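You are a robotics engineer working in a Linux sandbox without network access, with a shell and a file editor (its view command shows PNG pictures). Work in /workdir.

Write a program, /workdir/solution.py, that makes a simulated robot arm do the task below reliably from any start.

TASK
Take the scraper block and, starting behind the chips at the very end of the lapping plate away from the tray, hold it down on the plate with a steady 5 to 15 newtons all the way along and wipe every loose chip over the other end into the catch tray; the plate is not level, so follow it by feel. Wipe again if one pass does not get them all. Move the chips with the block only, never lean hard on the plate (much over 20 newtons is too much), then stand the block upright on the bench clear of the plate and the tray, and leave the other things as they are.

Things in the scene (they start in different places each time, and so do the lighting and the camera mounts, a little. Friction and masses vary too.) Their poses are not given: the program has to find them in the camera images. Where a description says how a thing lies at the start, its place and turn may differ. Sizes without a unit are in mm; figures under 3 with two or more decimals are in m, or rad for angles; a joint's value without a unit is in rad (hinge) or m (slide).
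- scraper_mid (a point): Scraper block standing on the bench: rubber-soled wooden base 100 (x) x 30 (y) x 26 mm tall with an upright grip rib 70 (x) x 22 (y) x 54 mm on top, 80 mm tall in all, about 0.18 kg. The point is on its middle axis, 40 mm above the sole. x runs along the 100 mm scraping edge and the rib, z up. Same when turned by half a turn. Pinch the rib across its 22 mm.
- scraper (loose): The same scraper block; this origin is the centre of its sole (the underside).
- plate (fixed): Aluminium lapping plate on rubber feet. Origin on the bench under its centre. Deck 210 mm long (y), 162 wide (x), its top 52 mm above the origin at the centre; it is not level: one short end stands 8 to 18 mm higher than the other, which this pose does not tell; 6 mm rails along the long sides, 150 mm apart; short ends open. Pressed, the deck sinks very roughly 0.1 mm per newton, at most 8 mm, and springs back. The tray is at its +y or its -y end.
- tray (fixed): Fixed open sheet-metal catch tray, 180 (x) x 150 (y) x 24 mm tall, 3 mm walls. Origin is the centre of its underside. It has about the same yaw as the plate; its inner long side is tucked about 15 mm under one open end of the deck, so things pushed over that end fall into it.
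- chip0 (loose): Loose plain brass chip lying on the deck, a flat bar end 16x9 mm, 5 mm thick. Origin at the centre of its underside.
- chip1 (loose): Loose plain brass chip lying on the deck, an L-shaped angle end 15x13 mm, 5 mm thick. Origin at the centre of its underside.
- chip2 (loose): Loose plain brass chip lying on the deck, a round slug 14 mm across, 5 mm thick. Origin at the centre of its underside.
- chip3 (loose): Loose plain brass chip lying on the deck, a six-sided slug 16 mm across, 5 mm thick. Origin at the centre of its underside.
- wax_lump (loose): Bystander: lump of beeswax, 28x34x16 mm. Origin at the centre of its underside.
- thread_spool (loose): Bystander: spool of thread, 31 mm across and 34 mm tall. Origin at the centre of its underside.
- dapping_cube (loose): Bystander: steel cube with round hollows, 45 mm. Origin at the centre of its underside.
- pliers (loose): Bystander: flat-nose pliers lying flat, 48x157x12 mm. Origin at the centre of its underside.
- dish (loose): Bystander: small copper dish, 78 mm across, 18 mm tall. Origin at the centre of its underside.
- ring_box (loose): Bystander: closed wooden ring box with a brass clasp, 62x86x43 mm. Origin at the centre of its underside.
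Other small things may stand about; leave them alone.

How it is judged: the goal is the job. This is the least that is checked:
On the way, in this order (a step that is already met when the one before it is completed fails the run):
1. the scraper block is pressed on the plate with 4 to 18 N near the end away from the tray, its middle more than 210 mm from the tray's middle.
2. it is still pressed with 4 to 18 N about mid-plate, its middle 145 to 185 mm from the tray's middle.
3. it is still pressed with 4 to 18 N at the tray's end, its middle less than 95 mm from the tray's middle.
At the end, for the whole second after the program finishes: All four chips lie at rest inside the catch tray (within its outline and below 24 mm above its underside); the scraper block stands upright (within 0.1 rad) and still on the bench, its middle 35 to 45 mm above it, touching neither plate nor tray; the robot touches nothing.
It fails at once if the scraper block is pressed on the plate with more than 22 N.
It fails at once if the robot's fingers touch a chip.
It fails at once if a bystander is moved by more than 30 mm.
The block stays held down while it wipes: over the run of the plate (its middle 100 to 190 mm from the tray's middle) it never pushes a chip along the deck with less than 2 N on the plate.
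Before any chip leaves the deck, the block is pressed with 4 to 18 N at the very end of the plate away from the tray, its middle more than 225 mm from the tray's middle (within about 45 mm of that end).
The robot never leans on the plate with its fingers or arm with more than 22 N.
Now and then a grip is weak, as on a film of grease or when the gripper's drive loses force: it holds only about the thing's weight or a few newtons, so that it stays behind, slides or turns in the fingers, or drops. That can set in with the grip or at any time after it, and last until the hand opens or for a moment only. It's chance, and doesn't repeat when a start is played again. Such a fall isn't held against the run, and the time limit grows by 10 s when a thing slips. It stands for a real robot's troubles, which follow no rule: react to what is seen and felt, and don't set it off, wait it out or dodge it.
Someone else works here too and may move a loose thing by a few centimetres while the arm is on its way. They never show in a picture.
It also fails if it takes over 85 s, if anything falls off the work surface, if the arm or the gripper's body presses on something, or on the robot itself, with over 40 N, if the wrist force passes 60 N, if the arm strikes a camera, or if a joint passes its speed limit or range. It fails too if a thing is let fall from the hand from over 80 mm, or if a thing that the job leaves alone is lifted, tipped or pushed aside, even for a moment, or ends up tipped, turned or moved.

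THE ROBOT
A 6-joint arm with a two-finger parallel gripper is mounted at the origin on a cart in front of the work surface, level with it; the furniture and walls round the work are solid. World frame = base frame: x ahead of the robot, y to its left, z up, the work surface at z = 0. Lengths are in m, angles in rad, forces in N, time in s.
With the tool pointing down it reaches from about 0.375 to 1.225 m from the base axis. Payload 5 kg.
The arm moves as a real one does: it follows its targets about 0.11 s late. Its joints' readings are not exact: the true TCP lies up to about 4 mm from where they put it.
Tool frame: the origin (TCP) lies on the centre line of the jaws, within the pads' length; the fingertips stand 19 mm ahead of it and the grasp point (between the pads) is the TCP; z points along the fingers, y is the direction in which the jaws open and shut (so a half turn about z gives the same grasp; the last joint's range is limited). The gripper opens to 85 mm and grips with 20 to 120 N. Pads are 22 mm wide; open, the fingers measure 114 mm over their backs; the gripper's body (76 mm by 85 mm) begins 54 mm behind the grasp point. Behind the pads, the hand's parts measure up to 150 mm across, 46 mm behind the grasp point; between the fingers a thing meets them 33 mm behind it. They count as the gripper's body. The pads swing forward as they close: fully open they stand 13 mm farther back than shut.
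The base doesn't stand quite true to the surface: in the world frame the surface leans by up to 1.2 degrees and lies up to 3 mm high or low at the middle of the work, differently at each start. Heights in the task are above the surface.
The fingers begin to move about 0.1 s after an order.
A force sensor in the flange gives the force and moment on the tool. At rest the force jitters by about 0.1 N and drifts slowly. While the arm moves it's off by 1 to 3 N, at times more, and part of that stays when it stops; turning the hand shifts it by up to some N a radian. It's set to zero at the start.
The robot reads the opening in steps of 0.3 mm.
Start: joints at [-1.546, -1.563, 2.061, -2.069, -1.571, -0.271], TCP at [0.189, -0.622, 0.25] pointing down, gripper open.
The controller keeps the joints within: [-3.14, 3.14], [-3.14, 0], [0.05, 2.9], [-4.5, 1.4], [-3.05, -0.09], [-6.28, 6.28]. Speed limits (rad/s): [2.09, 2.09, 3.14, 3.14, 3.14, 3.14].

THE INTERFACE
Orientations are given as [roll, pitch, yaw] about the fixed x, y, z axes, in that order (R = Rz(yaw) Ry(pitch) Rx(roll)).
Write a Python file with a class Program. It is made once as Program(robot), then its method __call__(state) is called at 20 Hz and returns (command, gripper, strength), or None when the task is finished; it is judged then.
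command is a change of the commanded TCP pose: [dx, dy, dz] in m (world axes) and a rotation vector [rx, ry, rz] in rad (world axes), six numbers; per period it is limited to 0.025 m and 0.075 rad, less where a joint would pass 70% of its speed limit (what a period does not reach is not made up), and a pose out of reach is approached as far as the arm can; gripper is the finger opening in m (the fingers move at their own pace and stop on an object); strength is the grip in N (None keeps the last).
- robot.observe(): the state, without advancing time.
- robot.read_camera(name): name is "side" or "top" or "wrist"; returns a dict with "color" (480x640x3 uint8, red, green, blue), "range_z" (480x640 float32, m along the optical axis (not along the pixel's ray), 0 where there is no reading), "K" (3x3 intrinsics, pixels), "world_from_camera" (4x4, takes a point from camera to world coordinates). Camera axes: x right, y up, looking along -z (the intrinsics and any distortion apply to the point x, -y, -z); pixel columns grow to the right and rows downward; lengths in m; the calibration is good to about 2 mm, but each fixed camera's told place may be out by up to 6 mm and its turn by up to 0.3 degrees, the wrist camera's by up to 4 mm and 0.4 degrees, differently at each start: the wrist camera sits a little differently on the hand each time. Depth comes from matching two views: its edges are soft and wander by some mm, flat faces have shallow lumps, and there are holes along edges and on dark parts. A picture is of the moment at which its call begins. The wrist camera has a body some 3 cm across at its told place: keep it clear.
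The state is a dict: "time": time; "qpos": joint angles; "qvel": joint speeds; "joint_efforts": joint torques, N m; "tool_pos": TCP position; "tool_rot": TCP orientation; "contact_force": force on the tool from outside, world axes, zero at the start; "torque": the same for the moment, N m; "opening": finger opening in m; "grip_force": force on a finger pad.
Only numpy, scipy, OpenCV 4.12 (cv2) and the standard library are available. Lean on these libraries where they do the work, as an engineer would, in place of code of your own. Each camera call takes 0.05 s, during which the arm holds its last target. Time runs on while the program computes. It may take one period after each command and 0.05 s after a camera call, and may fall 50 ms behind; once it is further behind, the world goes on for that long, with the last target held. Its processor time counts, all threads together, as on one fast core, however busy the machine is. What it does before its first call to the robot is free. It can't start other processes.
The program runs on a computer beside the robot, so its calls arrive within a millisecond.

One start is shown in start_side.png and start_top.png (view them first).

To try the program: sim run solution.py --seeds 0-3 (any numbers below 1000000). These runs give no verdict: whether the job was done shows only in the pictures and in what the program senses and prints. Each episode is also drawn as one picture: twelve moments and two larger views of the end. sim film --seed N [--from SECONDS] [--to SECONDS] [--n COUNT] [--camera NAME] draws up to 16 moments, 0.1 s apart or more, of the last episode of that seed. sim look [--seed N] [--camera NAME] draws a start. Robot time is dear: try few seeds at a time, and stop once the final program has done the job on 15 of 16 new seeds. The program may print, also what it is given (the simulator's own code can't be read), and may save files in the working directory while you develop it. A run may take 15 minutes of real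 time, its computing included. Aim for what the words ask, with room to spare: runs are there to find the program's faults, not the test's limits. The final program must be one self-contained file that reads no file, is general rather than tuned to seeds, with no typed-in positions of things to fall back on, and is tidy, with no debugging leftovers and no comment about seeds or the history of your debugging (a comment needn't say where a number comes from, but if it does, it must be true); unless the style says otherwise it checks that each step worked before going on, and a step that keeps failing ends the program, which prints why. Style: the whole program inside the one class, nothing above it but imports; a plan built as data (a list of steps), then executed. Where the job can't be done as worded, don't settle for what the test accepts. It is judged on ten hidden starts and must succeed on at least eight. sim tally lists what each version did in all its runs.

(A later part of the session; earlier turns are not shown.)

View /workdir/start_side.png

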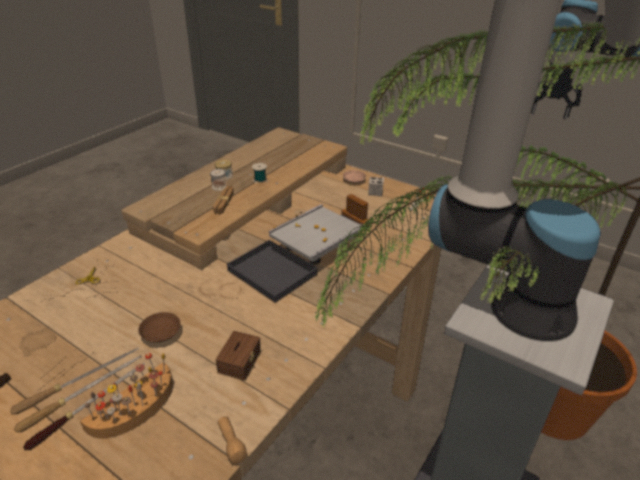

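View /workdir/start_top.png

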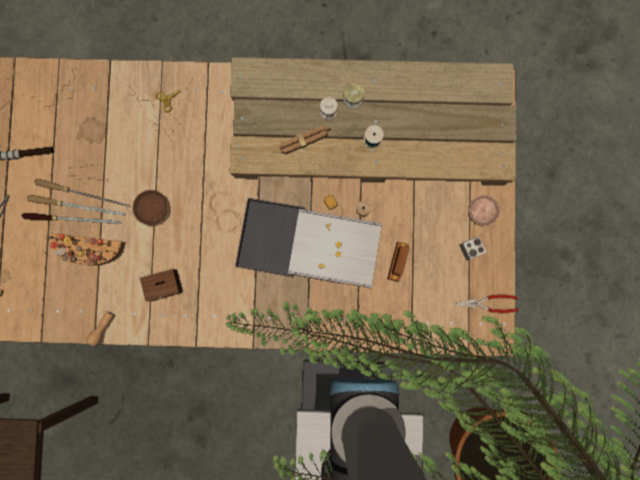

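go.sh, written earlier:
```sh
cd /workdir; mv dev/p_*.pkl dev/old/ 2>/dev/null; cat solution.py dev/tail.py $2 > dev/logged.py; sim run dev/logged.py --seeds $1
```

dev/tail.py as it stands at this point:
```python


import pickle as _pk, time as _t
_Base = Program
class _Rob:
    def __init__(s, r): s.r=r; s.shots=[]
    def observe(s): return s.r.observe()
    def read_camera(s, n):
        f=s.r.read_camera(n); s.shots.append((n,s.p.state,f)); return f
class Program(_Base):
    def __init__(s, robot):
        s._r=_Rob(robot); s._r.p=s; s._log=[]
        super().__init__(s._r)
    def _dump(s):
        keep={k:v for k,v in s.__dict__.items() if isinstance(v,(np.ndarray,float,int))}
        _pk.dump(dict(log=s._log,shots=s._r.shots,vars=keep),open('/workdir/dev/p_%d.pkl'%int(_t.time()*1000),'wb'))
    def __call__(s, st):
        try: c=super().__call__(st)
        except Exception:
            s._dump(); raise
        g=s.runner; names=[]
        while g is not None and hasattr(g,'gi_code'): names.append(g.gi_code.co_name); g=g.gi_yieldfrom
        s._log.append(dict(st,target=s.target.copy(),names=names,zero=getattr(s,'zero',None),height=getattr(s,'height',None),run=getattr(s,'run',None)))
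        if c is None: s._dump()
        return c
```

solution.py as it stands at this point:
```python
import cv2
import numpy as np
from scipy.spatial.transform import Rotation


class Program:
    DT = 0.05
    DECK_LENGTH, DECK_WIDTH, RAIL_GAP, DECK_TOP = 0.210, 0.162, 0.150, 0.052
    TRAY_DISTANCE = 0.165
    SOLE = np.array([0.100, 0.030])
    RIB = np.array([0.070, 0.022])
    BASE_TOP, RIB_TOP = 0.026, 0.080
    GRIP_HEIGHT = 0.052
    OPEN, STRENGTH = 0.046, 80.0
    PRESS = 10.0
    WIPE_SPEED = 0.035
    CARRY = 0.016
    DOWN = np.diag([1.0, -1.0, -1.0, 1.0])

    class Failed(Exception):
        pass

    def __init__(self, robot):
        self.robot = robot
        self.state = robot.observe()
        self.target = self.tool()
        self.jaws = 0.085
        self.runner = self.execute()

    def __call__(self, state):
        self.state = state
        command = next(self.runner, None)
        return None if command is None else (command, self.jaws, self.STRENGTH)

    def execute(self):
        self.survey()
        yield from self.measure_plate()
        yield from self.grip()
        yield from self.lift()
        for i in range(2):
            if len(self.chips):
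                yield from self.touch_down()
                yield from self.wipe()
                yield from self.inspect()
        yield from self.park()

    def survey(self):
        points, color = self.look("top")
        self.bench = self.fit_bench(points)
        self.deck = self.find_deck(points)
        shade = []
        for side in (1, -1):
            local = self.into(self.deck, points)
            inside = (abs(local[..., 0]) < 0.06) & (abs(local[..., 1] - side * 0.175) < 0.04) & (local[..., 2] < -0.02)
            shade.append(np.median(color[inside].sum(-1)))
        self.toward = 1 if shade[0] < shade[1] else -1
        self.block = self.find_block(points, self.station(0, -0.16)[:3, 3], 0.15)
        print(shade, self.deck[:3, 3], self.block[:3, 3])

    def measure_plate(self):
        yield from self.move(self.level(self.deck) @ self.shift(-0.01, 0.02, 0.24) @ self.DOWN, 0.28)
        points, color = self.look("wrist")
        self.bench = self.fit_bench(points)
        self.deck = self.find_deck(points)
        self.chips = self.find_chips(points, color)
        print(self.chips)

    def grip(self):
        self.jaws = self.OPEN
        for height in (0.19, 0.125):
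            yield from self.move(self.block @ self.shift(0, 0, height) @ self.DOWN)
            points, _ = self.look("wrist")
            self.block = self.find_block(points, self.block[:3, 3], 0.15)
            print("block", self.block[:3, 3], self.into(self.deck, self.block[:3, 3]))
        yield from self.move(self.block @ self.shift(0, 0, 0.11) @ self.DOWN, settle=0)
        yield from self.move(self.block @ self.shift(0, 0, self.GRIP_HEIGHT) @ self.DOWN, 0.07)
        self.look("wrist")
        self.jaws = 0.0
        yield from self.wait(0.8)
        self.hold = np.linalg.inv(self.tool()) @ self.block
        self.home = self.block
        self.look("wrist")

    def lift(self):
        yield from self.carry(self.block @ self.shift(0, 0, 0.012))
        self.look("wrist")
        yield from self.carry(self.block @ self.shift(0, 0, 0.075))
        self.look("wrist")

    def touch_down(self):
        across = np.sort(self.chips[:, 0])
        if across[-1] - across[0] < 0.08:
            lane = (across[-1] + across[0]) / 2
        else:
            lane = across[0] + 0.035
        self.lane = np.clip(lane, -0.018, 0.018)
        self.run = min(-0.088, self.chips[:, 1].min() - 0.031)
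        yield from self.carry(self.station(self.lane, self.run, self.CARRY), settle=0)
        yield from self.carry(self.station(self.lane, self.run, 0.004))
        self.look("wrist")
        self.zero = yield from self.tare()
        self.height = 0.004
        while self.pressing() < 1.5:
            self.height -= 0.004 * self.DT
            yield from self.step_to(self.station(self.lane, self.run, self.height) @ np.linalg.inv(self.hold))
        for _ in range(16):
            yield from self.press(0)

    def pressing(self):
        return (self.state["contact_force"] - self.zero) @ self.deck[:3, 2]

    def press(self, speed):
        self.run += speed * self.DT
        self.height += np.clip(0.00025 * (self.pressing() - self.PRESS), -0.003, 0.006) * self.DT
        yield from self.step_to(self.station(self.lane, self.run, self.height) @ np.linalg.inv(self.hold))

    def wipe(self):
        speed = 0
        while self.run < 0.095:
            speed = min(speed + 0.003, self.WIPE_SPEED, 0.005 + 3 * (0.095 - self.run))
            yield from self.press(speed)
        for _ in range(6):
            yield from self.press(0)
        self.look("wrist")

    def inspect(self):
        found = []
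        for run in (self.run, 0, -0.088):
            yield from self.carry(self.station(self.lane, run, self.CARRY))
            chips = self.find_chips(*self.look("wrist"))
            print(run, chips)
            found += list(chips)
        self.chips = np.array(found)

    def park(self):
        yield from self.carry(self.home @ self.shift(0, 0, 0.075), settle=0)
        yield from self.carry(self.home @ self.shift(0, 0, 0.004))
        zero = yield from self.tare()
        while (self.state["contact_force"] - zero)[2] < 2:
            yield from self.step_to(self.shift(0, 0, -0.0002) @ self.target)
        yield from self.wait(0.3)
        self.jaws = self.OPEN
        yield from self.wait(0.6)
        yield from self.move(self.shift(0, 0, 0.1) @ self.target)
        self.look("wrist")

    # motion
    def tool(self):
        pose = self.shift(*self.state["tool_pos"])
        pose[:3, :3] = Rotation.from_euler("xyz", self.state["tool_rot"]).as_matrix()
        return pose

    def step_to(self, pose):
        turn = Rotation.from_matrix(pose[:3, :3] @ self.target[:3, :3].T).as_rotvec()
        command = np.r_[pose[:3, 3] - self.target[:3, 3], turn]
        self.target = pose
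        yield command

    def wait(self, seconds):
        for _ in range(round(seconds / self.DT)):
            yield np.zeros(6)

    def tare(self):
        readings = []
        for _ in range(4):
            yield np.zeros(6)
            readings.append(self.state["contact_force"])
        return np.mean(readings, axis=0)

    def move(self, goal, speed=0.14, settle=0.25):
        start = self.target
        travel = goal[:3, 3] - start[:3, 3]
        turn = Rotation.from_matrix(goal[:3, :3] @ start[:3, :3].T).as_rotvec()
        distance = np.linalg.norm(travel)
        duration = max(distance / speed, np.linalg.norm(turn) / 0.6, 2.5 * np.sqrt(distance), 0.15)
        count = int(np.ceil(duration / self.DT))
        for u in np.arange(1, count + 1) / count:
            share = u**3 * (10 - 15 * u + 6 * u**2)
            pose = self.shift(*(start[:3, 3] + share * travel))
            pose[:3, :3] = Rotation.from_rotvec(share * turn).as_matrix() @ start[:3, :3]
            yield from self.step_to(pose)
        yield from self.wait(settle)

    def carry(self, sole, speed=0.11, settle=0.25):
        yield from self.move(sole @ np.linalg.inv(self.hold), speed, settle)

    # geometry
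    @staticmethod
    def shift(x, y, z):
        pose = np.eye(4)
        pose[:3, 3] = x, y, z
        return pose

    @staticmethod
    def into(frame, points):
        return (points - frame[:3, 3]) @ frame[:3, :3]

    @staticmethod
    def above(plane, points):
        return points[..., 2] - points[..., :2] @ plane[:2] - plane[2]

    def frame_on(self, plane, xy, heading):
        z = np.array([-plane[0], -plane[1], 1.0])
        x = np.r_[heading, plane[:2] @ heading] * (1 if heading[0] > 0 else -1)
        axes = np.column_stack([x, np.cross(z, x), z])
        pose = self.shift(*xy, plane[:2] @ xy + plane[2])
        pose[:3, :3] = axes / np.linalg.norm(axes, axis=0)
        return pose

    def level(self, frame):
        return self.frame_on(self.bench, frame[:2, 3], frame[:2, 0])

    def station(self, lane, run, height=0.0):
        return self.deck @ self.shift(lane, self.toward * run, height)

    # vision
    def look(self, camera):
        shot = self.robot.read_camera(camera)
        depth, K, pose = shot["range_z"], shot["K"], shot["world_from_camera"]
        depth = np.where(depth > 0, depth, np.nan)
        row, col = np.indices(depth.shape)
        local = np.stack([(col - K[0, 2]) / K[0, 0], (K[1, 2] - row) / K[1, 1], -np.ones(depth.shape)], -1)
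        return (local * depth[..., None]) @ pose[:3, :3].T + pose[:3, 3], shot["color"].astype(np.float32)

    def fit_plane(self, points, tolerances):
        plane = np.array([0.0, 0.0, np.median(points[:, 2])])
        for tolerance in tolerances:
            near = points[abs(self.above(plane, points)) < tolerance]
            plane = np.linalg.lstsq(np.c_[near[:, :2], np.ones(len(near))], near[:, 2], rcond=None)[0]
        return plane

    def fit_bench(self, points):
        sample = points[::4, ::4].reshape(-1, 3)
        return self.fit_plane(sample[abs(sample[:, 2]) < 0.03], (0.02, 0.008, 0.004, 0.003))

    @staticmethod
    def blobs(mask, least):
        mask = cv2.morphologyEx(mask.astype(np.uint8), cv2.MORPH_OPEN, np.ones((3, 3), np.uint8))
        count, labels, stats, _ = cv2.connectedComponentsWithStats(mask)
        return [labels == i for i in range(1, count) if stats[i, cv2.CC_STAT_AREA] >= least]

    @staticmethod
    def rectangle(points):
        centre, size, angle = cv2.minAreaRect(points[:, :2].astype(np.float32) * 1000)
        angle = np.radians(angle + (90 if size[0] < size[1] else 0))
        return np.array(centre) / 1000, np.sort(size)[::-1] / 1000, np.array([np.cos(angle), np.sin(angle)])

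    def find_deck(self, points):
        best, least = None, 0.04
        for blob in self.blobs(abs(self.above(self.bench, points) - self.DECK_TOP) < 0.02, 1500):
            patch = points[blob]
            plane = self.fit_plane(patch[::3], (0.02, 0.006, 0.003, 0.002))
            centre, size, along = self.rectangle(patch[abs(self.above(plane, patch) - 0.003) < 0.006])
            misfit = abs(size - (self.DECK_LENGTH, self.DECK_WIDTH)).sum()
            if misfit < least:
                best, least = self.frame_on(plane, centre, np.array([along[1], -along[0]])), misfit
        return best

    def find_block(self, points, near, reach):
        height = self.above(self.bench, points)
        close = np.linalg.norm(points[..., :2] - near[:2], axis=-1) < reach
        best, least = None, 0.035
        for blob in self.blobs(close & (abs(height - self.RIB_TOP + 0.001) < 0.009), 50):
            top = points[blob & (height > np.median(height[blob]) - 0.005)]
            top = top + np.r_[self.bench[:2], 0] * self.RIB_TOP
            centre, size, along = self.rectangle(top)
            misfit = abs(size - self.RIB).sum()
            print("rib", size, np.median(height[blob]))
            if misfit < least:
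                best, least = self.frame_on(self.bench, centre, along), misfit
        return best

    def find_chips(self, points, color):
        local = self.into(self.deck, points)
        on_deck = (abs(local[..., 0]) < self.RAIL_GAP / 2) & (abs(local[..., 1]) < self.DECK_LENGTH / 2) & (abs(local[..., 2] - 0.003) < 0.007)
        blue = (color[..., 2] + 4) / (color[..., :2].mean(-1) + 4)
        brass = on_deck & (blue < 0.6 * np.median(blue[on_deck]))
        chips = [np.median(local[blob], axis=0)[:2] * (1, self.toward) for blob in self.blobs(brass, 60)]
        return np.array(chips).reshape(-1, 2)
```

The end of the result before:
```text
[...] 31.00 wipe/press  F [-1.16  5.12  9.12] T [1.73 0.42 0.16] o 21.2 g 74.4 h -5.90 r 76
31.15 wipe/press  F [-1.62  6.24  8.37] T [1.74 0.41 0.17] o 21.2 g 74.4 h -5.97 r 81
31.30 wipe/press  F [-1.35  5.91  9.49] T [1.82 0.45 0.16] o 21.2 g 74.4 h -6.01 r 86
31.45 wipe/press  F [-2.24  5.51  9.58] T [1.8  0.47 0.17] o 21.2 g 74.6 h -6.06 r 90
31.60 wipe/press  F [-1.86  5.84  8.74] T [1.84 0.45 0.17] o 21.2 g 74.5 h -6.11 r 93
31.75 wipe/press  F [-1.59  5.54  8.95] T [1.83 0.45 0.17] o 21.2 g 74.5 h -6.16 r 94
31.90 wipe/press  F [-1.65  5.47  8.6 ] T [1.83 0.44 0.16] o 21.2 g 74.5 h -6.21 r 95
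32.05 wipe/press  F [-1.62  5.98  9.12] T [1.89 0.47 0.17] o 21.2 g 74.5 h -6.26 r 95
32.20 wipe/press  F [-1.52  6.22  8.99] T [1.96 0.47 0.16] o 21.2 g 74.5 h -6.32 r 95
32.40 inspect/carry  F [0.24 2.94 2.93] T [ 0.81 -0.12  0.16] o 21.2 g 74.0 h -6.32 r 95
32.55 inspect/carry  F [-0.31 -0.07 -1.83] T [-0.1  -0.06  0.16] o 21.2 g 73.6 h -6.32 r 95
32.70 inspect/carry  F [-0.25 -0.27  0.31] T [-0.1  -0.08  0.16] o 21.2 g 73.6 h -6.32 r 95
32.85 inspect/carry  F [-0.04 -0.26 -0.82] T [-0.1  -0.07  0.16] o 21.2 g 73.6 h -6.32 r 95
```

```bash
cd /workdir; cat > solution.py <<'E'
"""Wipe the chips off the lapping plate into the tray with the scraper block."""
import cv2
import numpy as np
from scipy.spatial.transform import Rotation


class Program:
    """Runs a list of steps, each a generator that yields one arm command per period.

    Poses are 4x4 matrices in the world frame. The block's frame is at the centre of its sole.
    Places on the deck are given as lane (across, away from the robot), run (along, towards
    the tray) and height, all measured from the middle of the deck's top.
    """

    PERIOD = 0.05

    # The things, in m.
    DECK_LENGTH, DECK_WIDTH, DECK_TOP, RAIL_GAP = 0.210, 0.162, 0.052, 0.150
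    TRAY_RUN, TRAY_LENGTH, TRAY_WIDTH = 0.165, 0.150, 0.180
    SOLE_LENGTH, SOLE_WIDTH = 0.100, 0.030
    RIB_LENGTH, RIB_WIDTH, RIB_TOP = 0.070, 0.022, 0.080
    CHIP_RADIUS = 0.009

    # The hand.
    DOWN = np.diag([1.0, -1.0, -1.0, 1.0])  # from an upright frame to the tool pointing down
    FINGERTIP = 0.019
    OPEN = 0.042
    STRENGTH = 110.0
    GRIP_HEIGHT = 0.052  # TCP above the sole: low, for a short lever against the drag
    BUMP = 12.0  # N against the motion that stops a move

    # The wipe.
    PRESS, PRESS_LOW, PRESS_HIGH = 10.0, 6.0, 17.0
    PRESS_GAIN = 0.0003  # m/s per N of error
    WIPE_SPEED = 0.035
    FIRST_RUN, LAST_RUN = -0.088, 0.095  # the last puts the leading edge 5 mm over the end
    LANE_LIMIT = 0.019  # leaves 6 mm to the rail
    CARRY_HEIGHT = 0.016  # clears chips and rails, yet a slipping block stays between the fingers
    PARK_GAP = 0.050  # least distance from the parked block's middle to the deck

    MAX_FAILURES, MAX_PASSES = 3, 6

    class Failed(Exception):
        """A step did not work; the message says why."""

    def __init__(self, robot):
        self.robot = robot
        self.state = robot.observe()
        self.target = self.tool()
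        self.jaws = self.state["opening"]
        self.zero = np.zeros(3)  # force reading without contact
        self.eye = None  # wrist camera in the tool frame
        self.bench = None  # plane z = a x + b y + c
        self.deck = None
        self.toward = 1  # side of the deck frame's y axis on which the tray stands
        self.block = None  # where the block was last seen
        self.spot = None  # where to stand it on the bench
        self.hold = None  # block in the tool frame; None while the hand is empty
        self.jaw_centre = 0.0  # tool y at which the wrist camera sees a gripped rib
        self.chips = None  # rows of (lane, run); None from a wipe until its inspection
        self.lane = self.run = self.height = 0.0
        self.passes = 0
        plan = [
            # name, action, where to resume if it fails
            ("survey", self.survey, "survey"),
            ("measure plate", self.measure_plate, "measure plate"),
            ("find block", self.find_block, "find block"),
            ("grip", self.grip, "find block"),
            ("make room", self.make_room, "find block"),
            ("lift", self.lift, "find block"),
            ("touch down", self.touch_down, "find block"),
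            ("wipe", self.wipe, "find block"),
            ("inspect", self.inspect, "find block"),
            ("park", self.park, "find block"),
            ("verify", self.verify, "verify"),
        ]
        self.runner = self.execute(plan)

    def __call__(self, state):
        self.state = state
        command = next(self.runner, None)
        return None if command is None else (command, self.jaws, self.STRENGTH)

    def execute(self, plan):
        """Take the steps in order; a step may return the name of another to go on with."""
        names = [name for name, _, _ in plan]
        failures = dict.fromkeys(names, 0)
        index = 0
        while index < len(plan):
            name, action, resume = plan[index]
            try:
                following = yield from action()
            except self.Failed as reason:
                self.say(f"{name} failed: {reason}")
                failures[name] += 1
                yield from self.recover()
                if failures[name] > self.MAX_FAILURES:
                    self.say(f"giving up, as {name} keeps failing: {reason}")
                    return
                following = resume
            index = names.index(following) if following else index + 1

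    def say(self, text):
        print(f"{self.state['time']:5.1f} s  {text}")

    def require(self, condition, reason):
        if not condition:
            raise self.Failed(reason)

    # ---------------------------------------------------------------- steps

    def survey(self):
        """Find the plate, the tray's side and the block roughly, with the top camera."""
        yield from self.wait(self.PERIOD)
        self.eye = np.linalg.inv(self.tool()) @ self.robot.read_camera("wrist")["world_from_camera"]
        points, color = self.look("top")
        self.bench = self.see_bench(points)
        self.deck = self.see_deck(points)
        self.toward = self.see_tray_side(points, color)
        self.block = self.see_block(points, color)

    def measure_plate(self):
        """Measure bench, deck and chips from close by."""
        yield from self.move(self.viewpoint(self.deck, 0.29), speed=0.25, guarded=False)
        yield from self.tare()
        points, color = self.look("wrist")
        self.bench = self.see_bench(points)
        self.deck = self.see_deck(points)
        self.chips = self.see_chips(points, color)
        self.require(len(self.chips), "no chips in sight on the deck")
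        self.say(f"{len(self.chips)} chips on the deck")

    def find_block(self):
        """Look for the standing block where it was last seen, then along the plate."""
        views = [self.viewpoint(self.station(0, run), 0.29) for run in (-0.2, 0.0, 0.2)]
        if self.block is not None:
            views.insert(0, self.viewpoint(self.block, 0.21))
        for view in views:
            yield from self.move(view)
            block = self.see_block(*self.look("wrist"))
            if block is not None:
                self.block = block
                parked = self.deck_gap(block) > self.PARK_GAP - 0.01
                return "verify" if parked and self.swept() else None
        raise self.Failed("the block is nowhere to be seen standing upright")

    def grip(self):
        """Line up over the rib, following it if it has been moved, go down and pinch it."""
        self.jaws = self.OPEN
        for _ in range(4):
            aimed = self.block
            yield from self.move(aimed @ self.shift(0, self.jaw_centre, 0.125) @ self.DOWN)
            points, color = self.look("wrist")
            block = self.see_block(points, color)
            self.require(block is not None, "the block is no longer under the hand")
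            self.block = block
            distance, angle = self.difference(aimed, block)
            if distance < 0.004 and angle < 0.06:
                break
        else:
            raise self.Failed("the block does not stay in one place")
        height = max(self.GRIP_HEIGHT, self.see_finger_floor(points) + self.FINGERTIP + 0.004)
        self.require(height < self.RIB_TOP + 0.010, "no room for the fingers beside the block")
        if self.spot is None:
            self.spot = self.clear_of_plate(block)
        yield from self.tare()
        for stage, speed in ((0.108, 0.14), (height, 0.06)):
            yield from self.move(block @ self.shift(0, self.jaw_centre, stage) @ self.DOWN, speed, settle=0.1)
        self.jaws = 0.0
        yield from self.wait(0.7)
        self.hold = np.linalg.inv(self.tool()) @ block
        self.check_jaws()
        self.update_hold()
        self.jaw_centre = self.hold[1, 3]
        self.require(abs(self.hold[0, 3]) < 0.012, "the rib is gripped off its middle")

    def make_room(self):
        """If the block could only be gripped high up, stand it in the open and grip it again."""
        if self.hold[2, 3] < self.GRIP_HEIGHT + 0.008:
            return None
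        self.say("the block stands too close to something for a low grip; moving it")
        yield from self.carry(self.shift(0, 0, 0.008) @ self.block)
        yield from self.stand_block(self.spot)
        yield from self.let_go()
        return "find block"

    def lift(self):
        """Raise the block to just above the deck and decide what is left to do."""
        lane, run, _ = self.place(self.block)
        rise = self.station(lane, max(run, -self.DECK_LENGTH / 2), self.CARRY_HEIGHT)[2, 3] - self.block[2, 3]
        yield from self.carry(self.shift(0, 0, rise) @ self.block)
        if self.chips is None:
            return "inspect"
        if self.swept():
            return "park"
        self.note_chips()

    def touch_down(self):
        """Bring the block down behind the chips at the far end and build up the pressure."""
        self.require(self.passes < self.MAX_PASSES, f"chips are still left after {self.passes} passes")
        _, run, _ = self.place(self.block)
        if run > self.FIRST_RUN + 0.01:
            yield from self.carry(self.station(self.lane, self.FIRST_RUN, self.CARRY_HEIGHT))
        for _ in range(2):
            self.lane, self.run = self.choose_start()
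            yield from self.carry(self.station(self.lane, self.run, self.CARRY_HEIGHT), speed=0.08)
            self.note_chips()
            if self.choose_start()[1] > self.run - 0.003:
                break
        self.height = 0.007
        yield from self.carry(self.station(self.lane, self.run, self.height))
        yield from self.tare()
        while self.pressure() < 2.0:
            self.require(self.height > -0.006, "the deck is not felt where it was seen")
            yield from self.slide(0.0, -0.004)
        yield from self.build_pressure()
        self.require(self.height < 0.0025, "the block came down on something lying on the deck")

    def wipe(self):
        """Push to the tray's end under force control, pausing whenever the pressure sags."""
        self.passes += 1
        speed, felt = 0.0, []
        while self.run < self.LAST_RUN:
            if self.pressure() < self.PRESS_LOW:
                speed = 0.0
                yield from self.build_pressure()
            speed = min(speed + 0.003, self.WIPE_SPEED, 0.008 + 3 * (self.LAST_RUN - self.run))
            yield from self.press(speed)
            felt.append(self.pressure())
        for _ in range(4):
            yield from self.press(0.0)
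        self.chips = None
        self.say(f"pass {self.passes}: pressed with {min(felt):.1f} to {max(felt):.1f} N")
        self.update_hold()

    def inspect(self):
        """Return above the wiped lane, looking for chips from three places."""
        _, run, _ = self.place(self.block)
        found = []
        for stop in (max(run, self.LAST_RUN - 0.02), 0.0, self.FIRST_RUN):
            yield from self.carry(self.station(self.lane, stop, self.CARRY_HEIGHT))
            found.append(self.see_chips(*self.look("wrist")))
        self.chips = np.vstack(found)
        return "park" if self.swept() else "touch down"

    def park(self):
        """Stand the block on a free patch of bench and see that it stays up."""
        edge = self.station(self.lane, -self.DECK_LENGTH / 2, self.CARRY_HEIGHT)
        yield from self.carry(edge)
        self.spot = self.see_free_spot(self.look("wrist")[0])
        yield from self.stand_block(self.spot)
        yield from self.let_go()
        block = self.see_block(*self.look("wrist"))
        self.require(block is not None, "the block is not standing where it was put")
        self.block = block
        self.require(self.deck_gap(block) > self.PARK_GAP - 0.01, "the block stands too near the plate")

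    def verify(self):
        """With the hand empty, look at the whole deck and the tray."""
        yield from self.move(self.viewpoint(self.station(0, 0.06), 0.33))
        points, color = self.look("wrist")
        self.chips = self.see_chips(points, color)
        if not self.swept():
            self.say("chips are still on the deck")
            return "find block"
        groups, area = self.see_brass_in_tray(points, color)
        self.say(f"done: deck clear, block parked, {area * 1e6:.0f} mm2 of brass in the tray in {groups} groups")

    def recover(self):
        """Stop, put the block down if it is still between the fingers, and clear the hand."""
        for _ in range(8):
            try:
                yield from self.wait(0.15)
                if self.hold is not None and self.see_hold() is not None:
                    self.update_hold()
                    yield from self.stand_block(self.nearest_stand())
                break
            except self.Failed:
                continue
        yield from self.let_go()

    # ---------------------------------------------------------------- decisions

    def swept(self):
        return self.chips is not None and len(self.chips) == 0

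    def note_chips(self):
        """Add the chips now in view, in case one has been moved."""
        self.chips = np.vstack([self.chips, self.see_chips(*self.look("wrist"))])

    def choose_start(self):
        """Lane and run at which to start: all chips at once if they fit, else the near ones."""
        near, far = self.chips[:, 0].min(), self.chips[:, 0].max()
        reach = self.SOLE_LENGTH / 2 - self.CHIP_RADIUS - 0.002
        lane = (near + far) / 2 if far - near < 2 * reach else near + reach - 0.007
        behind = self.chips[:, 1].min() - self.CHIP_RADIUS - self.SOLE_WIDTH / 2 - 0.007
        return (np.clip(lane, -self.LANE_LIMIT, self.LANE_LIMIT),
                np.clip(behind, -self.DECK_LENGTH / 2 - 0.008, self.FIRST_RUN))

    def nearest_stand(self):
        """Where to put a slipping block: on the deck, drawn back from the chips, or on the bench."""
        lane, run, height = self.place(self.block)
        if self.deck_gap(self.block) > self.SOLE_WIDTH / 2 or height < -0.01:
            return self.spot or_spot
        lane = np.clip(lane, -self.LANE_LIMIT, self.LANE_LIMIT)
        return self.station(lane, np.clip(run - 0.006, self.FIRST_RUN - 0.008, self.LAST_RUN - 0.012))

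    def clear_of_plate(self, block):
        """The block's place on the bench, moved straight away from the plate if it is too close."""
        if self.deck_gap(block) > self.PARK_GAP:
            return block
        lane, _, _ = self.place(block)
        return self.on_bench(self.station(lane, -self.DECK_LENGTH / 2 - self.PARK_GAP - 0.005))

    # ---------------------------------------------------------------- handling the block

    def check_jaws(self):
        self.require(abs(self.state["opening"] - self.RIB_WIDTH) < 0.003, "the jaws are not shut on the rib")
        self.require(self.state["grip_force"] > 0.3 * self.STRENGTH, "the grip has lost its force")

    def update_hold(self):
        hold = self.see_hold()
        self.require(hold is not None, "the block is not in the hand")
        self.hold = hold
        self.block = self.tool() @ hold

    def watch_hold(self):
        """Fail if the block has moved in the fingers."""
        hold = self.see_hold()
        self.require(hold is not None, "the block has dropped out of the fingers")
        self.block = self.tool() @ hold
        distance, angle = self.difference(self.hold, hold)
        self.require(distance < 0.003 and angle < 0.04, "the block is slipping in the fingers")

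    def carry(self, sole, speed=0.14):
        """Move the held block to a pose, watching it on the way."""
        yield from self.move(sole @ np.linalg.inv(self.hold), speed, settle=0.15, watch=self.watch_hold)

    def stand_block(self, stand):
        """Move level to above a stand, then lower the block until it is felt to rest."""
        gap = self.into(stand, self.block[:3, 3])[2]
        yield from self.carry(stand @ self.shift(0, 0, gap), speed=0.08)
        if gap < 0.002:
            return
        yield from self.carry(stand @ self.shift(0, 0, min(gap, 0.005)))
        yield from self.tare()
        for _ in range(60):
            if (self.state["contact_force"] - self.zero)[2] > 2.0:
                yield from self.step_to(self.tool())
                break
            yield from self.step_to(self.shift(0, 0, -0.004 * self.PERIOD) @ self.target)
        self.watch_hold()

    def let_go(self):
        """Open the hand and raise it above everything on the plate."""
        self.jaws, self.hold = self.OPEN, None
        yield from self.wait(0.45)
        rise = max(0.21 - self.target[2, 3], 0.0)
        yield from self.move(self.shift(0, 0, rise) @ self.target, guarded=False)

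    # ---------------------------------------------------------------- force control on the deck

    def pressure(self):
        return (self.state["contact_force"] - self.zero) @ self.deck[:3, 2]

    def slide(self, along, up):
        """One period at the given speeds along and off the deck."""
        self.check_jaws()
        self.run += along * self.PERIOD
        self.height += up * self.PERIOD
        yield from self.step_to(self.station(self.lane, self.run, self.height) @ np.linalg.inv(self.hold))

    def press(self, along):
        """One period of sliding while steering the height by the pressure."""
        drag = (self.state["contact_force"] - self.zero) @ self.deck[:3, :2]
        self.require(np.linalg.norm(drag) < 22.0, "the block is jammed")
        error = self.pressure() - self.PRESS
        if self.pressure() > self.PRESS_HIGH:
            along, error = 0.0, 2 * error
        yield from self.slide(along, self.PRESS_GAIN * error)

    def build_pressure(self):
        """Press on the spot until the force is nearly right; the deck gives only about 1 mm."""
        start = self.height
        while self.pressure() < self.PRESS - 1.5:
            self.require(start - self.height < 0.003, "the block slides up in the fingers when pressed")
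            yield from self.press(0.0)

    # ---------------------------------------------------------------- motion

    def tool(self):
        pose = self.shift(*self.state["tool_pos"])
        pose[:3, :3] = Rotation.from_euler("xyz", self.state["tool_rot"]).as_matrix()
        return pose

    def step_to(self, pose):
        turn = Rotation.from_matrix(pose[:3, :3] @ self.target[:3, :3].T).as_rotvec()
        command = np.r_[pose[:3, 3] - self.target[:3, 3], turn]
        self.target = pose
        yield command

    def wait(self, seconds):
        for _ in range(round(seconds / self.PERIOD)):
            yield np.zeros(6)

    def tare(self):
        """At rest and free of contact: zero the force and take the arm's pose as the target."""
        readings = []
        for _ in range(5):
            yield np.zeros(6)
            readings.append(self.state["contact_force"])
        self.zero = np.mean(readings[1:], axis=0)
        self.target = self.tool()

    def move(self, goal, speed=0.16, settle=0.25, guarded=True, watch=None):
        """Minimum-jerk straight move at a mean speed; watch is called every other period."""
        start = self.target
        travel = goal[:3, 3] - start[:3, 3]
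        turn = Rotation.from_matrix(goal[:3, :3] @ start[:3, :3].T).as_rotvec()
        distance = np.linalg.norm(travel)
        duration = max(distance / speed, np.linalg.norm(turn) / 0.6, 2.2 * np.sqrt(distance))
        count = int(duration / self.PERIOD) + 1
        for tick in range(1, count + round(settle / self.PERIOD) + 1):
            u = min(tick / count, 1.0)
            share = u**3 * (10 - 15 * u + 6 * u**2)
            pose = self.shift(*(start[:3, 3] + share * travel))
            pose[:3, :3] = Rotation.from_rotvec(share * turn).as_matrix() @ start[:3, :3]
            yield from self.step_to(pose)
            if guarded and (self.zero - self.state["contact_force"]) @ travel > self.BUMP * max(distance, 0.005):
                yield from self.step_to(self.tool())
                raise self.Failed("the hand ran into something")
            if watch and tick % 2 == 0:
                watch()

    # ---------------------------------------------------------------- geometry

    @staticmethod
    def shift(x, y, z):
        pose = np.eye(4)
        pose[:3, 3] = x, y, z
        return pose

    @staticmethod
    def into(frame, points):
        return (points - frame[:3, 3]) @ frame[:3, :3]

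    @staticmethod
    def above(plane, points):
        return points[..., 2] - points[..., :2] @ plane[:2] - plane[2]

    @staticmethod
    def difference(first, second):
        """Distance and angle between two poses."""
        turn = Rotation.from_matrix(first[:3, :3].T @ second[:3, :3])
        return np.linalg.norm(first[:3, 3] - second[:3, 3]), turn.magnitude()

    @staticmethod
    def plane_of(frame):
        slope = -frame[:2, 2] / frame[2, 2]
        return np.r_[slope, frame[2, 3] - slope @ frame[:2, 3]]

    def frame_on(self, plane, xy, heading):
        """Upright frame on a plane, its x axis along the heading and away from the robot."""
        z = np.array([-plane[0], -plane[1], 1.0])
        x = np.r_[heading, plane[:2] @ heading] * np.copysign(1, heading[0])
        axes = np.column_stack([x, np.cross(z, x), z])
        pose = self.shift(*xy, plane[:2] @ xy + plane[2])
        pose[:3, :3] = axes / np.linalg.norm(axes, axis=0)
        return pose

    def on_bench(self, frame):
        return self.frame_on(self.bench, frame[:2, 3], frame[:2, 0])

    def viewpoint(self, frame, height):
        """Tool pose at a height above the bench from which the wrist camera looks at a frame."""
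        return self.on_bench(frame) @ self.shift(-0.01, self.eye[1, 3], height) @ self.DOWN

    def station(self, lane, run, height=0.0):
        return self.deck @ self.shift(lane, self.toward * run, height)

    def deck_coordinates(self, points):
        return self.into(self.deck, points) * (1, self.toward, 1)

    def place(self, frame):
        return self.deck_coordinates(frame[:3, 3])

    def deck_gap(self, frame):
        """How far a frame's origin is outside the deck's outline; negative inside."""
        lane, run, _ = self.place(frame)
        return max(abs(lane) - self.DECK_WIDTH / 2, abs(run) - self.DECK_LENGTH / 2)

    # ---------------------------------------------------------------- vision

    @staticmethod
    def unproject(shot, pose, stride=1):
        """Depth image to points in the frame in which the camera has that pose; holes are NaN."""
        depth, K = shot["range_z"][::stride, ::stride], shot["K"]
        row, col = np.indices(depth.shape) * stride
        rays = np.dstack([(col - K[0, 2]) / K[0, 0], (K[1, 2] - row) / K[1, 1], -np.ones(depth.shape)])
        return (rays * np.where(depth > 0, depth, np.nan)[..., None]) @ pose[:3, :3].T + pose[:3, 3]

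    def look(self, camera):
        """World points and colours, without the hand and what it holds."""
        shot = self.robot.read_camera(camera)
        points = self.unproject(shot, shot["world_from_camera"])
        if camera == "wrist":
            reach = self.FINGERTIP + 0.004 if self.hold is None else self.hold[2, 3] + 0.002
            own = (self.into(self.tool(), points)[..., 2] < reach).astype(np.uint8)
            points[cv2.dilate(own, np.ones((13, 13), np.uint8)) > 0] = np.nan
        return points, shot["color"].astype(np.float32)

    def fit_plane(self, points, tolerances):
        """Least-squares plane through the points within ever tighter tolerances of it."""
        self.require(len(points) > 50, "too few depth readings")
        plane = np.array([0.0, 0.0, np.median(points[:, 2])])
        for tolerance in tolerances:
            near = points[abs(self.above(plane, points)) < tolerance]
            plane = np.linalg.lstsq(np.c_[near[:, :2], np.ones(len(near))], near[:, 2], rcond=None)[0]
        return plane

    @staticmethod
    def blobs(mask, least):
        mask = cv2.morphologyEx(mask.astype(np.uint8), cv2.MORPH_CLOSE, np.ones((2, 2), np.uint8)) & mask
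        count, labels, stats, _ = cv2.connectedComponentsWithStats(mask)
        return [labels == i for i in range(1, count) if stats[i, cv2.CC_STAT_AREA] >= least]

    @staticmethod
    def rectangle(points):
        """Centre, (long, short) size and long direction of the outline seen from above."""
        centre, size, angle = cv2.minAreaRect(points[:, :2].astype(np.float32) * 1000)
        angle = np.radians(angle + (90 if size[0] < size[1] else 0))
        return np.array(centre) / 1000, np.sort(size)[::-1] / 1000, np.array([np.cos(angle), np.sin(angle)])

    @staticmethod
    def blueness(color):
        """Blue against red and green: low for brass and wood, and little changed by shadow."""
        return (color[..., 2] + 4) / (color[..., :2].mean(axis=-1) + 4)

    def see_bench(self, points):
        sample = points[::4, ::4].reshape(-1, 3)
        return self.fit_plane(sample[abs(sample[:, 2]) < 0.03], (0.02, 0.008, 0.004, 0.003))

    def see_deck(self, points):
        """The flat patch at the deck's height that best matches its size."""
        best, least = None, 0.04
        for blob in self.blobs(abs(self.above(self.bench, points) - self.DECK_TOP) < 0.02, 1500):
            patch = points[blob]
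            plane = self.fit_plane(patch[::3], (0.02, 0.006, 0.003, 0.002))
            centre, size, along = self.rectangle(patch[abs(self.above(plane, patch) - 0.003) < 0.006])
            misfit = abs(size - (self.DECK_LENGTH, self.DECK_WIDTH)).sum()
            if misfit < least:
                best, least = self.frame_on(plane, centre, np.array([along[1], -along[0]])), misfit
        self.require(best is not None, "the plate is not in sight")
        return best

    def see_tray_side(self, points, color):
        """The end of the deck beyond which there is grey metal in place of wood."""
        local = self.into(self.deck, points)
        low = (abs(local[..., 0]) < self.RAIL_GAP / 2) & (self.above(self.bench, points) < 0.015)
        warmth = color[..., :2].mean(axis=-1) - color[..., 2]
        ends = [warmth[low & (abs(side * local[..., 1] - self.TRAY_RUN) < 0.05)] for side in (1, -1)]
        self.require(min(map(len, ends)) > 100, "an end of the plate is hidden")
        plus, minus = map(np.median, ends)
        self.require(abs(plus - minus) > 10, "the tray is not in sight")
        return 1 if plus < minus else -1

    def see_block(self, points, color):
        """Pose of the block standing on the bench or the deck, from the top of its rib, or None."""
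        nearby = np.linalg.norm(points[..., :2] - self.deck[:2, 3], axis=-1) < 0.35
        wooden = nearby & (color[..., 0] > color[..., 1])
        best, least = None, 0.035
        for plane, on_deck in ((self.bench, False), (self.plane_of(self.deck), True)):
            height = self.above(plane, points)
            for blob in self.blobs(wooden & (abs(height - self.RIB_TOP) < 0.010), 50):
                centre, size, along = self.rectangle(points[blob & (height > np.median(height[blob]) - 0.005)])
                pose = self.frame_on(plane, centre + plane[:2] * self.RIB_TOP, along)
                misfit = abs(size - (self.RIB_LENGTH, self.RIB_WIDTH)).sum()
                if misfit < least and on_deck == (self.deck_gap(pose) < 0.005):
                    best, least = pose, misfit
        return best

    def see_hold(self):
        """Pose of the block in the tool frame, from the top and near end of its rib, or None."""
        if self.state["opening"] < self.RIB_WIDTH - 0.005:
            return None
        points = self.unproject(self.robot.read_camera("wrist"), self.DOWN @ self.eye, 2).reshape(-1, 3)
        x, y, z = points.T
        between = (abs(y + self.jaw_centre) < 0.02) & (abs(x - 0.015) < 0.045) & (abs(z - 0.012) < 0.033)
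        x, y, z = points[between].T
        middle = abs(y + self.jaw_centre) < 0.004
        core = middle & (x < 0.02)
        if core.sum() < 100:
            return None
        line = np.array([0.0, np.median(z[core])])
        for tolerance in (0.01, 0.003, 0.0015):
            near = core & (abs(z - np.polyval(line, x)) < tolerance)
            if near.sum() < 50:
                return None
            line = np.polyfit(x[near], z[near], 1)
        top = abs(z - np.polyval(line, x)) < 0.002
        end = np.percentile(x[top & middle], 99)
        centre = np.percentile(y[top & (x > end - 0.015)], (2, 98)).mean()
        corner = self.shift(end, centre, np.polyval(line, end))
        corner[:3, :3] = Rotation.from_euler("y", -np.arctan(line[0])).as_matrix()
        return self.DOWN @ corner @ self.shift(-self.RIB_LENGTH / 2, 0, -self.RIB_TOP)

    def see_finger_floor(self, points):
        """Height above the block's sole of whatever lies where the open fingers will go."""
        x, y, z = self.into(self.block, points).reshape(-1, 3).T
        beside = np.sort(z[(abs(x) < 0.017) & (abs(y) > 0.028) & (abs(y) < 0.042)])
        return beside[-40] if len(beside) >= 40 else 0.0

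    def see_chips(self, points, color):
        """Lane and run of the raised brass patches on the deck; also trims the deck's height."""
        local = self.deck_coordinates(points)
        inside = (abs(local[..., :2]) < (self.RAIL_GAP / 2, self.DECK_LENGTH / 2)).all(axis=-1)
        inside &= abs(local[..., 2] - 0.003) < 0.008
        if inside.sum() < 2000:
            return np.zeros((0, 2))
        level = np.median(local[inside, 2])
        self.deck = self.deck @ self.shift(0, 0, level)
        blue = self.blueness(color)
        patches = [np.median(local[blob], axis=0)
                   for blob in self.blobs(inside & (blue < 0.6 * np.median(blue[inside])), 50)]
        return np.array([patch[:2] for patch in patches if patch[2] > level + 0.0015]).reshape(-1, 2)

    def see_brass_in_tray(self, points, color):
        """Number and total outline area of the brass patches in the tray."""
        local = self.deck_coordinates(points) - (0, self.TRAY_RUN, 0)
        inside = (abs(local[..., :2]) < (self.TRAY_WIDTH / 2 - 0.008, self.TRAY_LENGTH / 2 - 0.01)).all(axis=-1)
        inside &= self.above(self.bench, points) < 0.02
        self.require(inside.sum() > 2000, "the tray is not in sight")
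        blue = self.blueness(color)
        outlines = [cv2.convexHull(local[blob, :2].astype(np.float32))
                    for blob in self.blobs(inside & (blue < 0.6 * np.median(blue[inside])), 30)]
        return len(outlines), sum(map(cv2.contourArea, outlines))

    def see_free_spot(self, points):
        """The chosen parking place, or the nearest to it with nothing seen in the way."""
        things = points[self.above(self.bench, points) > 0.007]
        offsets = [(x, y) for x in (0, 0.025, -0.025, 0.05, -0.05) for y in (0, 0.025, -0.025)]
        for x, y in sorted(offsets, key=np.linalg.norm):
            spot = self.spot @ self.shift(x, y, 0)
            crowding = (abs(self.into(spot, things)[:, :2]) < (self.SOLE_LENGTH / 2 + 0.008, 0.03)).all(axis=1)
            if crowding.sum() < 150 and self.deck_gap(spot) > self.PARK_GAP - 0.003:
                return spot
        raise self.Failed("no free patch of bench for the block")
E
sed -i 's/return self.spot or_spot/return self.spot/' solution.py
python3 - <<'E'
import re
s=open('/workdir/solution.py').read()
s=s.replace('''"""Wipe the chips off the lapping plate into the tray with the scraper block."""
import cv2''','import cv2')
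s=s.replace('''    """Runs a list of steps, each a generator that yields one arm command per period.

''','''    """Wipes the chips off the lapping plate into the tray with the scraper block.

    The plan is a list of steps, each a generator that yields one arm command per period.
''')
s=s.replace('''        mask = cv2.morphologyEx(mask.astype(np.uint8), cv2.MORPH_CLOSE, np.ones((2, 2), np.uint8)) & mask
        count, labels, stats, _ = cv2.connectedComponentsWithStats(mask)
''','''        """Masks of the connected patches that have at least so many pixels, specks removed."""
        mask = mask & (cv2.medianBlur(mask.astype(np.uint8), 5) > 0)
        count, labels, stats, _ = cv2.connectedComponentsWithStats(mask.astype(np.uint8))
''')
open('/workdir/solution.py','w').write(s)
E
cat >> dev/tail.py <<'E'
    def touch_down(s):
        yield from super().touch_down()
        s.say('   [dev] lane %.1f run %.1f h %.2f hold %s'%(s.lane*1e3,s.run*1e3,s.height*1e3,(s.hold[:3,3]*1e3).round(1)))
    def inspect(s):
        h=s.height; H=s.hold
        r=yield from super().inspect()
        s.say('   [dev] end h %.2f hold %s resid %.1f chips %s'%(h*1e3,(H[:3,3]*1e3).round(1),s.pressure(),(s.chips*1e3).round().tolist())); return r
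    def measure_plate(s):
        yield from super().measure_plate()
        s.say('   [dev] id %s chips %s top block %s slope %.3f'%((s.deck[:2,3]*1e3).round(),(s.chips*1e3).round().tolist(),None if s.block is None else (s.place(s.block)*1e3).round(),s.deck[2,1]*s.toward))
    def grip(s):
        a=s.place(s.block)
        yield from super().grip()
        s.say('   [dev] found %s gripped %s hold %s'%((a*1e3).round(),(s.place(s.block)*1e3).round(),(s.hold[:3,3]*1e3).round(1)))
E
sed -i "s|open('/workdir/dev/p_%d.pkl'%int(_t.time()\*1000)|open('/workdir/dev/p_%d_%d.pkl'%tuple((s.deck[:2,3]*1e3).round())|" dev/tail.py
sed -i 's|f=s.r.read_camera(n); s.shots.append((n,s.p.state,f)); return f|f=s.r.read_camera(n); s.shots.append((n,s.p.state,f)) if (__import__("sys")._getframe(1).f_code.co_name=="look" or len(s.shots)<0) else None; return f|' dev/tail.py
rm -rf dev/old/*; sh dev/go.sh 3-6
```

```text
seed 3: ran (47.76 s, 0.06 s of it while the program computed)
  peaks (forces smoothed over 0.04 s; joint_speed as a share of its limit): {'wrist_N': 21.97, 'joint_speed': 0.48}
  printed:
      3.6 s  4 chips on the deck
      3.6 s     [dev] id [513.  85.] chips [[50.0, 20.0], [16.0, -12.0], [-11.0, -14.0], [-39.0, 35.0]] top block [   1. -176.  -45.] slope 0.056
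      8.6 s     [dev] found [  -1. -166.  -44.] gripped [  -0. -165.  -45.] hold [-0.1 -1.2 52.7]
     14.8 s     [dev] lane -7.0 run -88.0 h -2.11 hold [-0.1 -1.2 52.7]
     20.7 s  pass 1: pressed with 6.8 to 10.4 N
     24.1 s     [dev] end h -4.31 hold [ 0.  -1.1 52.6] resid 0.1 chips [[51.0, 20.0], [52.0, 19.0], [52.0, 18.0]]
     28.4 s     [dev] lane 19.0 run -88.0 h -2.10 hold [ 0.  -1.1 52.6]
     34.4 s  pass 2: pressed with 6.7 to 10.0 N
     37.8 s     [dev] end h -4.21 hold [-0.4 -1.2 52.6] resid -0.4 chips []
     46.4 s  done: deck clear, block parked, 79 mm2 of brass in the tray in 1 groups
seed 4: ran (47.91 s, 0.06 s of it while the program computed)
  peaks (forces smoothed over 0.04 s; joint_speed as a share of its limit): {'wrist_N': 14.66, 'joint_speed': 0.49}
  printed:
      3.8 s  4 chips on the deck
      3.8 s     [dev] id [529.  98.] chips [[50.0, 38.0], [20.0, -23.0], [-15.0, 11.0], [-40.0, -7.0]] top block [  -1. -168.  -49.] slope 0.064
      8.7 s     [dev] found [   5. -163.  -41.] gripped [   5. -162.  -43.] hold [ 0.  -1.5 54.4]
     14.4 s     [dev] lane -7.7 run -88.0 h -1.49 hold [ 0.  -1.5 54.4]
     20.7 s  pass 1: pressed with 5.2 to 14.4 N
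     24.1 s     [dev] end h -3.38 hold [-0.  -1.5 54.3] resid -0.3 chips [[51.0, 39.0], [52.0, 38.0], [52.0, 36.0]]
     28.0 s     [dev] lane 19.0 run -88.0 h -1.37 hold [-0.  -1.5 54.3]
     34.3 s  pass 2: pressed with 5.1 to 12.8 N
     37.7 s     [dev] end h -3.40 hold [-0.1 -1.5 54.3] resid -0.5 chips []
     46.5 s  done: deck clear, block parked, 199 mm2 of brass in the tray in 2 groups
seed 5: ran (47.73 s, 0.08 s of it while the program computed)
  peaks (forces smoothed over 0.04 s; joint_speed as a share of its limit): {'wrist_N': 10.31, 'joint_speed': 0.49}
  printed:
      3.9 s  4 chips on the deck
      3.9 s     [dev] id [565. 129.] chips [[47.0, 29.0], [22.0, -29.0], [-15.0, -26.0], [-41.0, 26.0]] top block [  10. -161.  -43.] slope 0.061
      8.8 s     [dev] found [  10. -163.  -45.] gripped [  10. -163.  -45.] hold [ 0.3 -0.3 52.5]
     15.1 s     [dev] lane -9.0 run -88.0 h -1.70 hold [ 0.3 -0.3 52.5]
     20.9 s  pass 1: pressed with 7.0 to 10.8 N
     24.4 s     [dev] end h -2.90 hold [ 0.3 -0.3 52.5] resid -0.0 chips [[49.0, 32.0], [50.0, 31.0], [51.0, 30.0]]
     28.7 s     [dev] lane 19.0 run -88.0 h -1.79 hold [ 0.3 -0.3 52.5]
     34.6 s  pass 2: pressed with 6.7 to 10.7 N
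     38.0 s     [dev] end h -2.88 hold [-0.1 -0.3 52.4] resid -0.5 chips []
     46.3 s  done: deck clear, block parked, 328 mm2 of brass in the tray in 3 groups
seed 6: ran (49.41 s, 0.06 s of it while the program computed)
  peaks (forces smoothed over 0.04 s; joint_speed as a share of its limit): {'wrist_N': 11.16, 'joint_speed': 0.48}
  printed:
      3.8 s  4 chips on the deck
      3.8 s     [dev] id [530. 100.] chips [[45.0, -28.0], [14.0, -2.0], [-10.0, 3.0], [-50.0, -9.0]] top block [   7. -152.  -67.] slope -0.092
      8.7 s     [dev] found [   3. -162.  -66.] gripped [   4. -161.  -67.] hold [ 0.6  0.3 53.7]
     15.7 s     [dev] lane -17.5 run -88.0 h -2.03 hold [ 0.6  0.3 53.7]
     21.6 s  pass 1: pressed with 7.7 to 11.7 N
     24.9 s     [dev] end h -1.93 hold [ 0.4  0.1 53.6] resid -1.2 chips [[47.0, -26.0], [47.0, -27.0], [46.0, -27.0]]
     29.6 s     [dev] lane 19.0 run -88.0 h -2.04 hold [ 0.4  0.1 53.6]
     35.5 s  pass 2: pressed with 7.5 to 12.1 N
     38.9 s     [dev] end h -1.86 hold [ 0.2  0.1 53.6] resid -0.7 chips []
     48.0 s  done: deck clear, block parked, 591 mm2 of brass in the tray in 4 groups
seed 3 drawn, picture: /workdir/pics/film_12_3.png
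seed 4 drawn, picture: /workdir/pics/film_12_4.png
seed 5 drawn, picture: /workdir/pics/film_12_5.png
seed 6 drawn, picture: /workdir/pics/film_12_6.png
4 run
```

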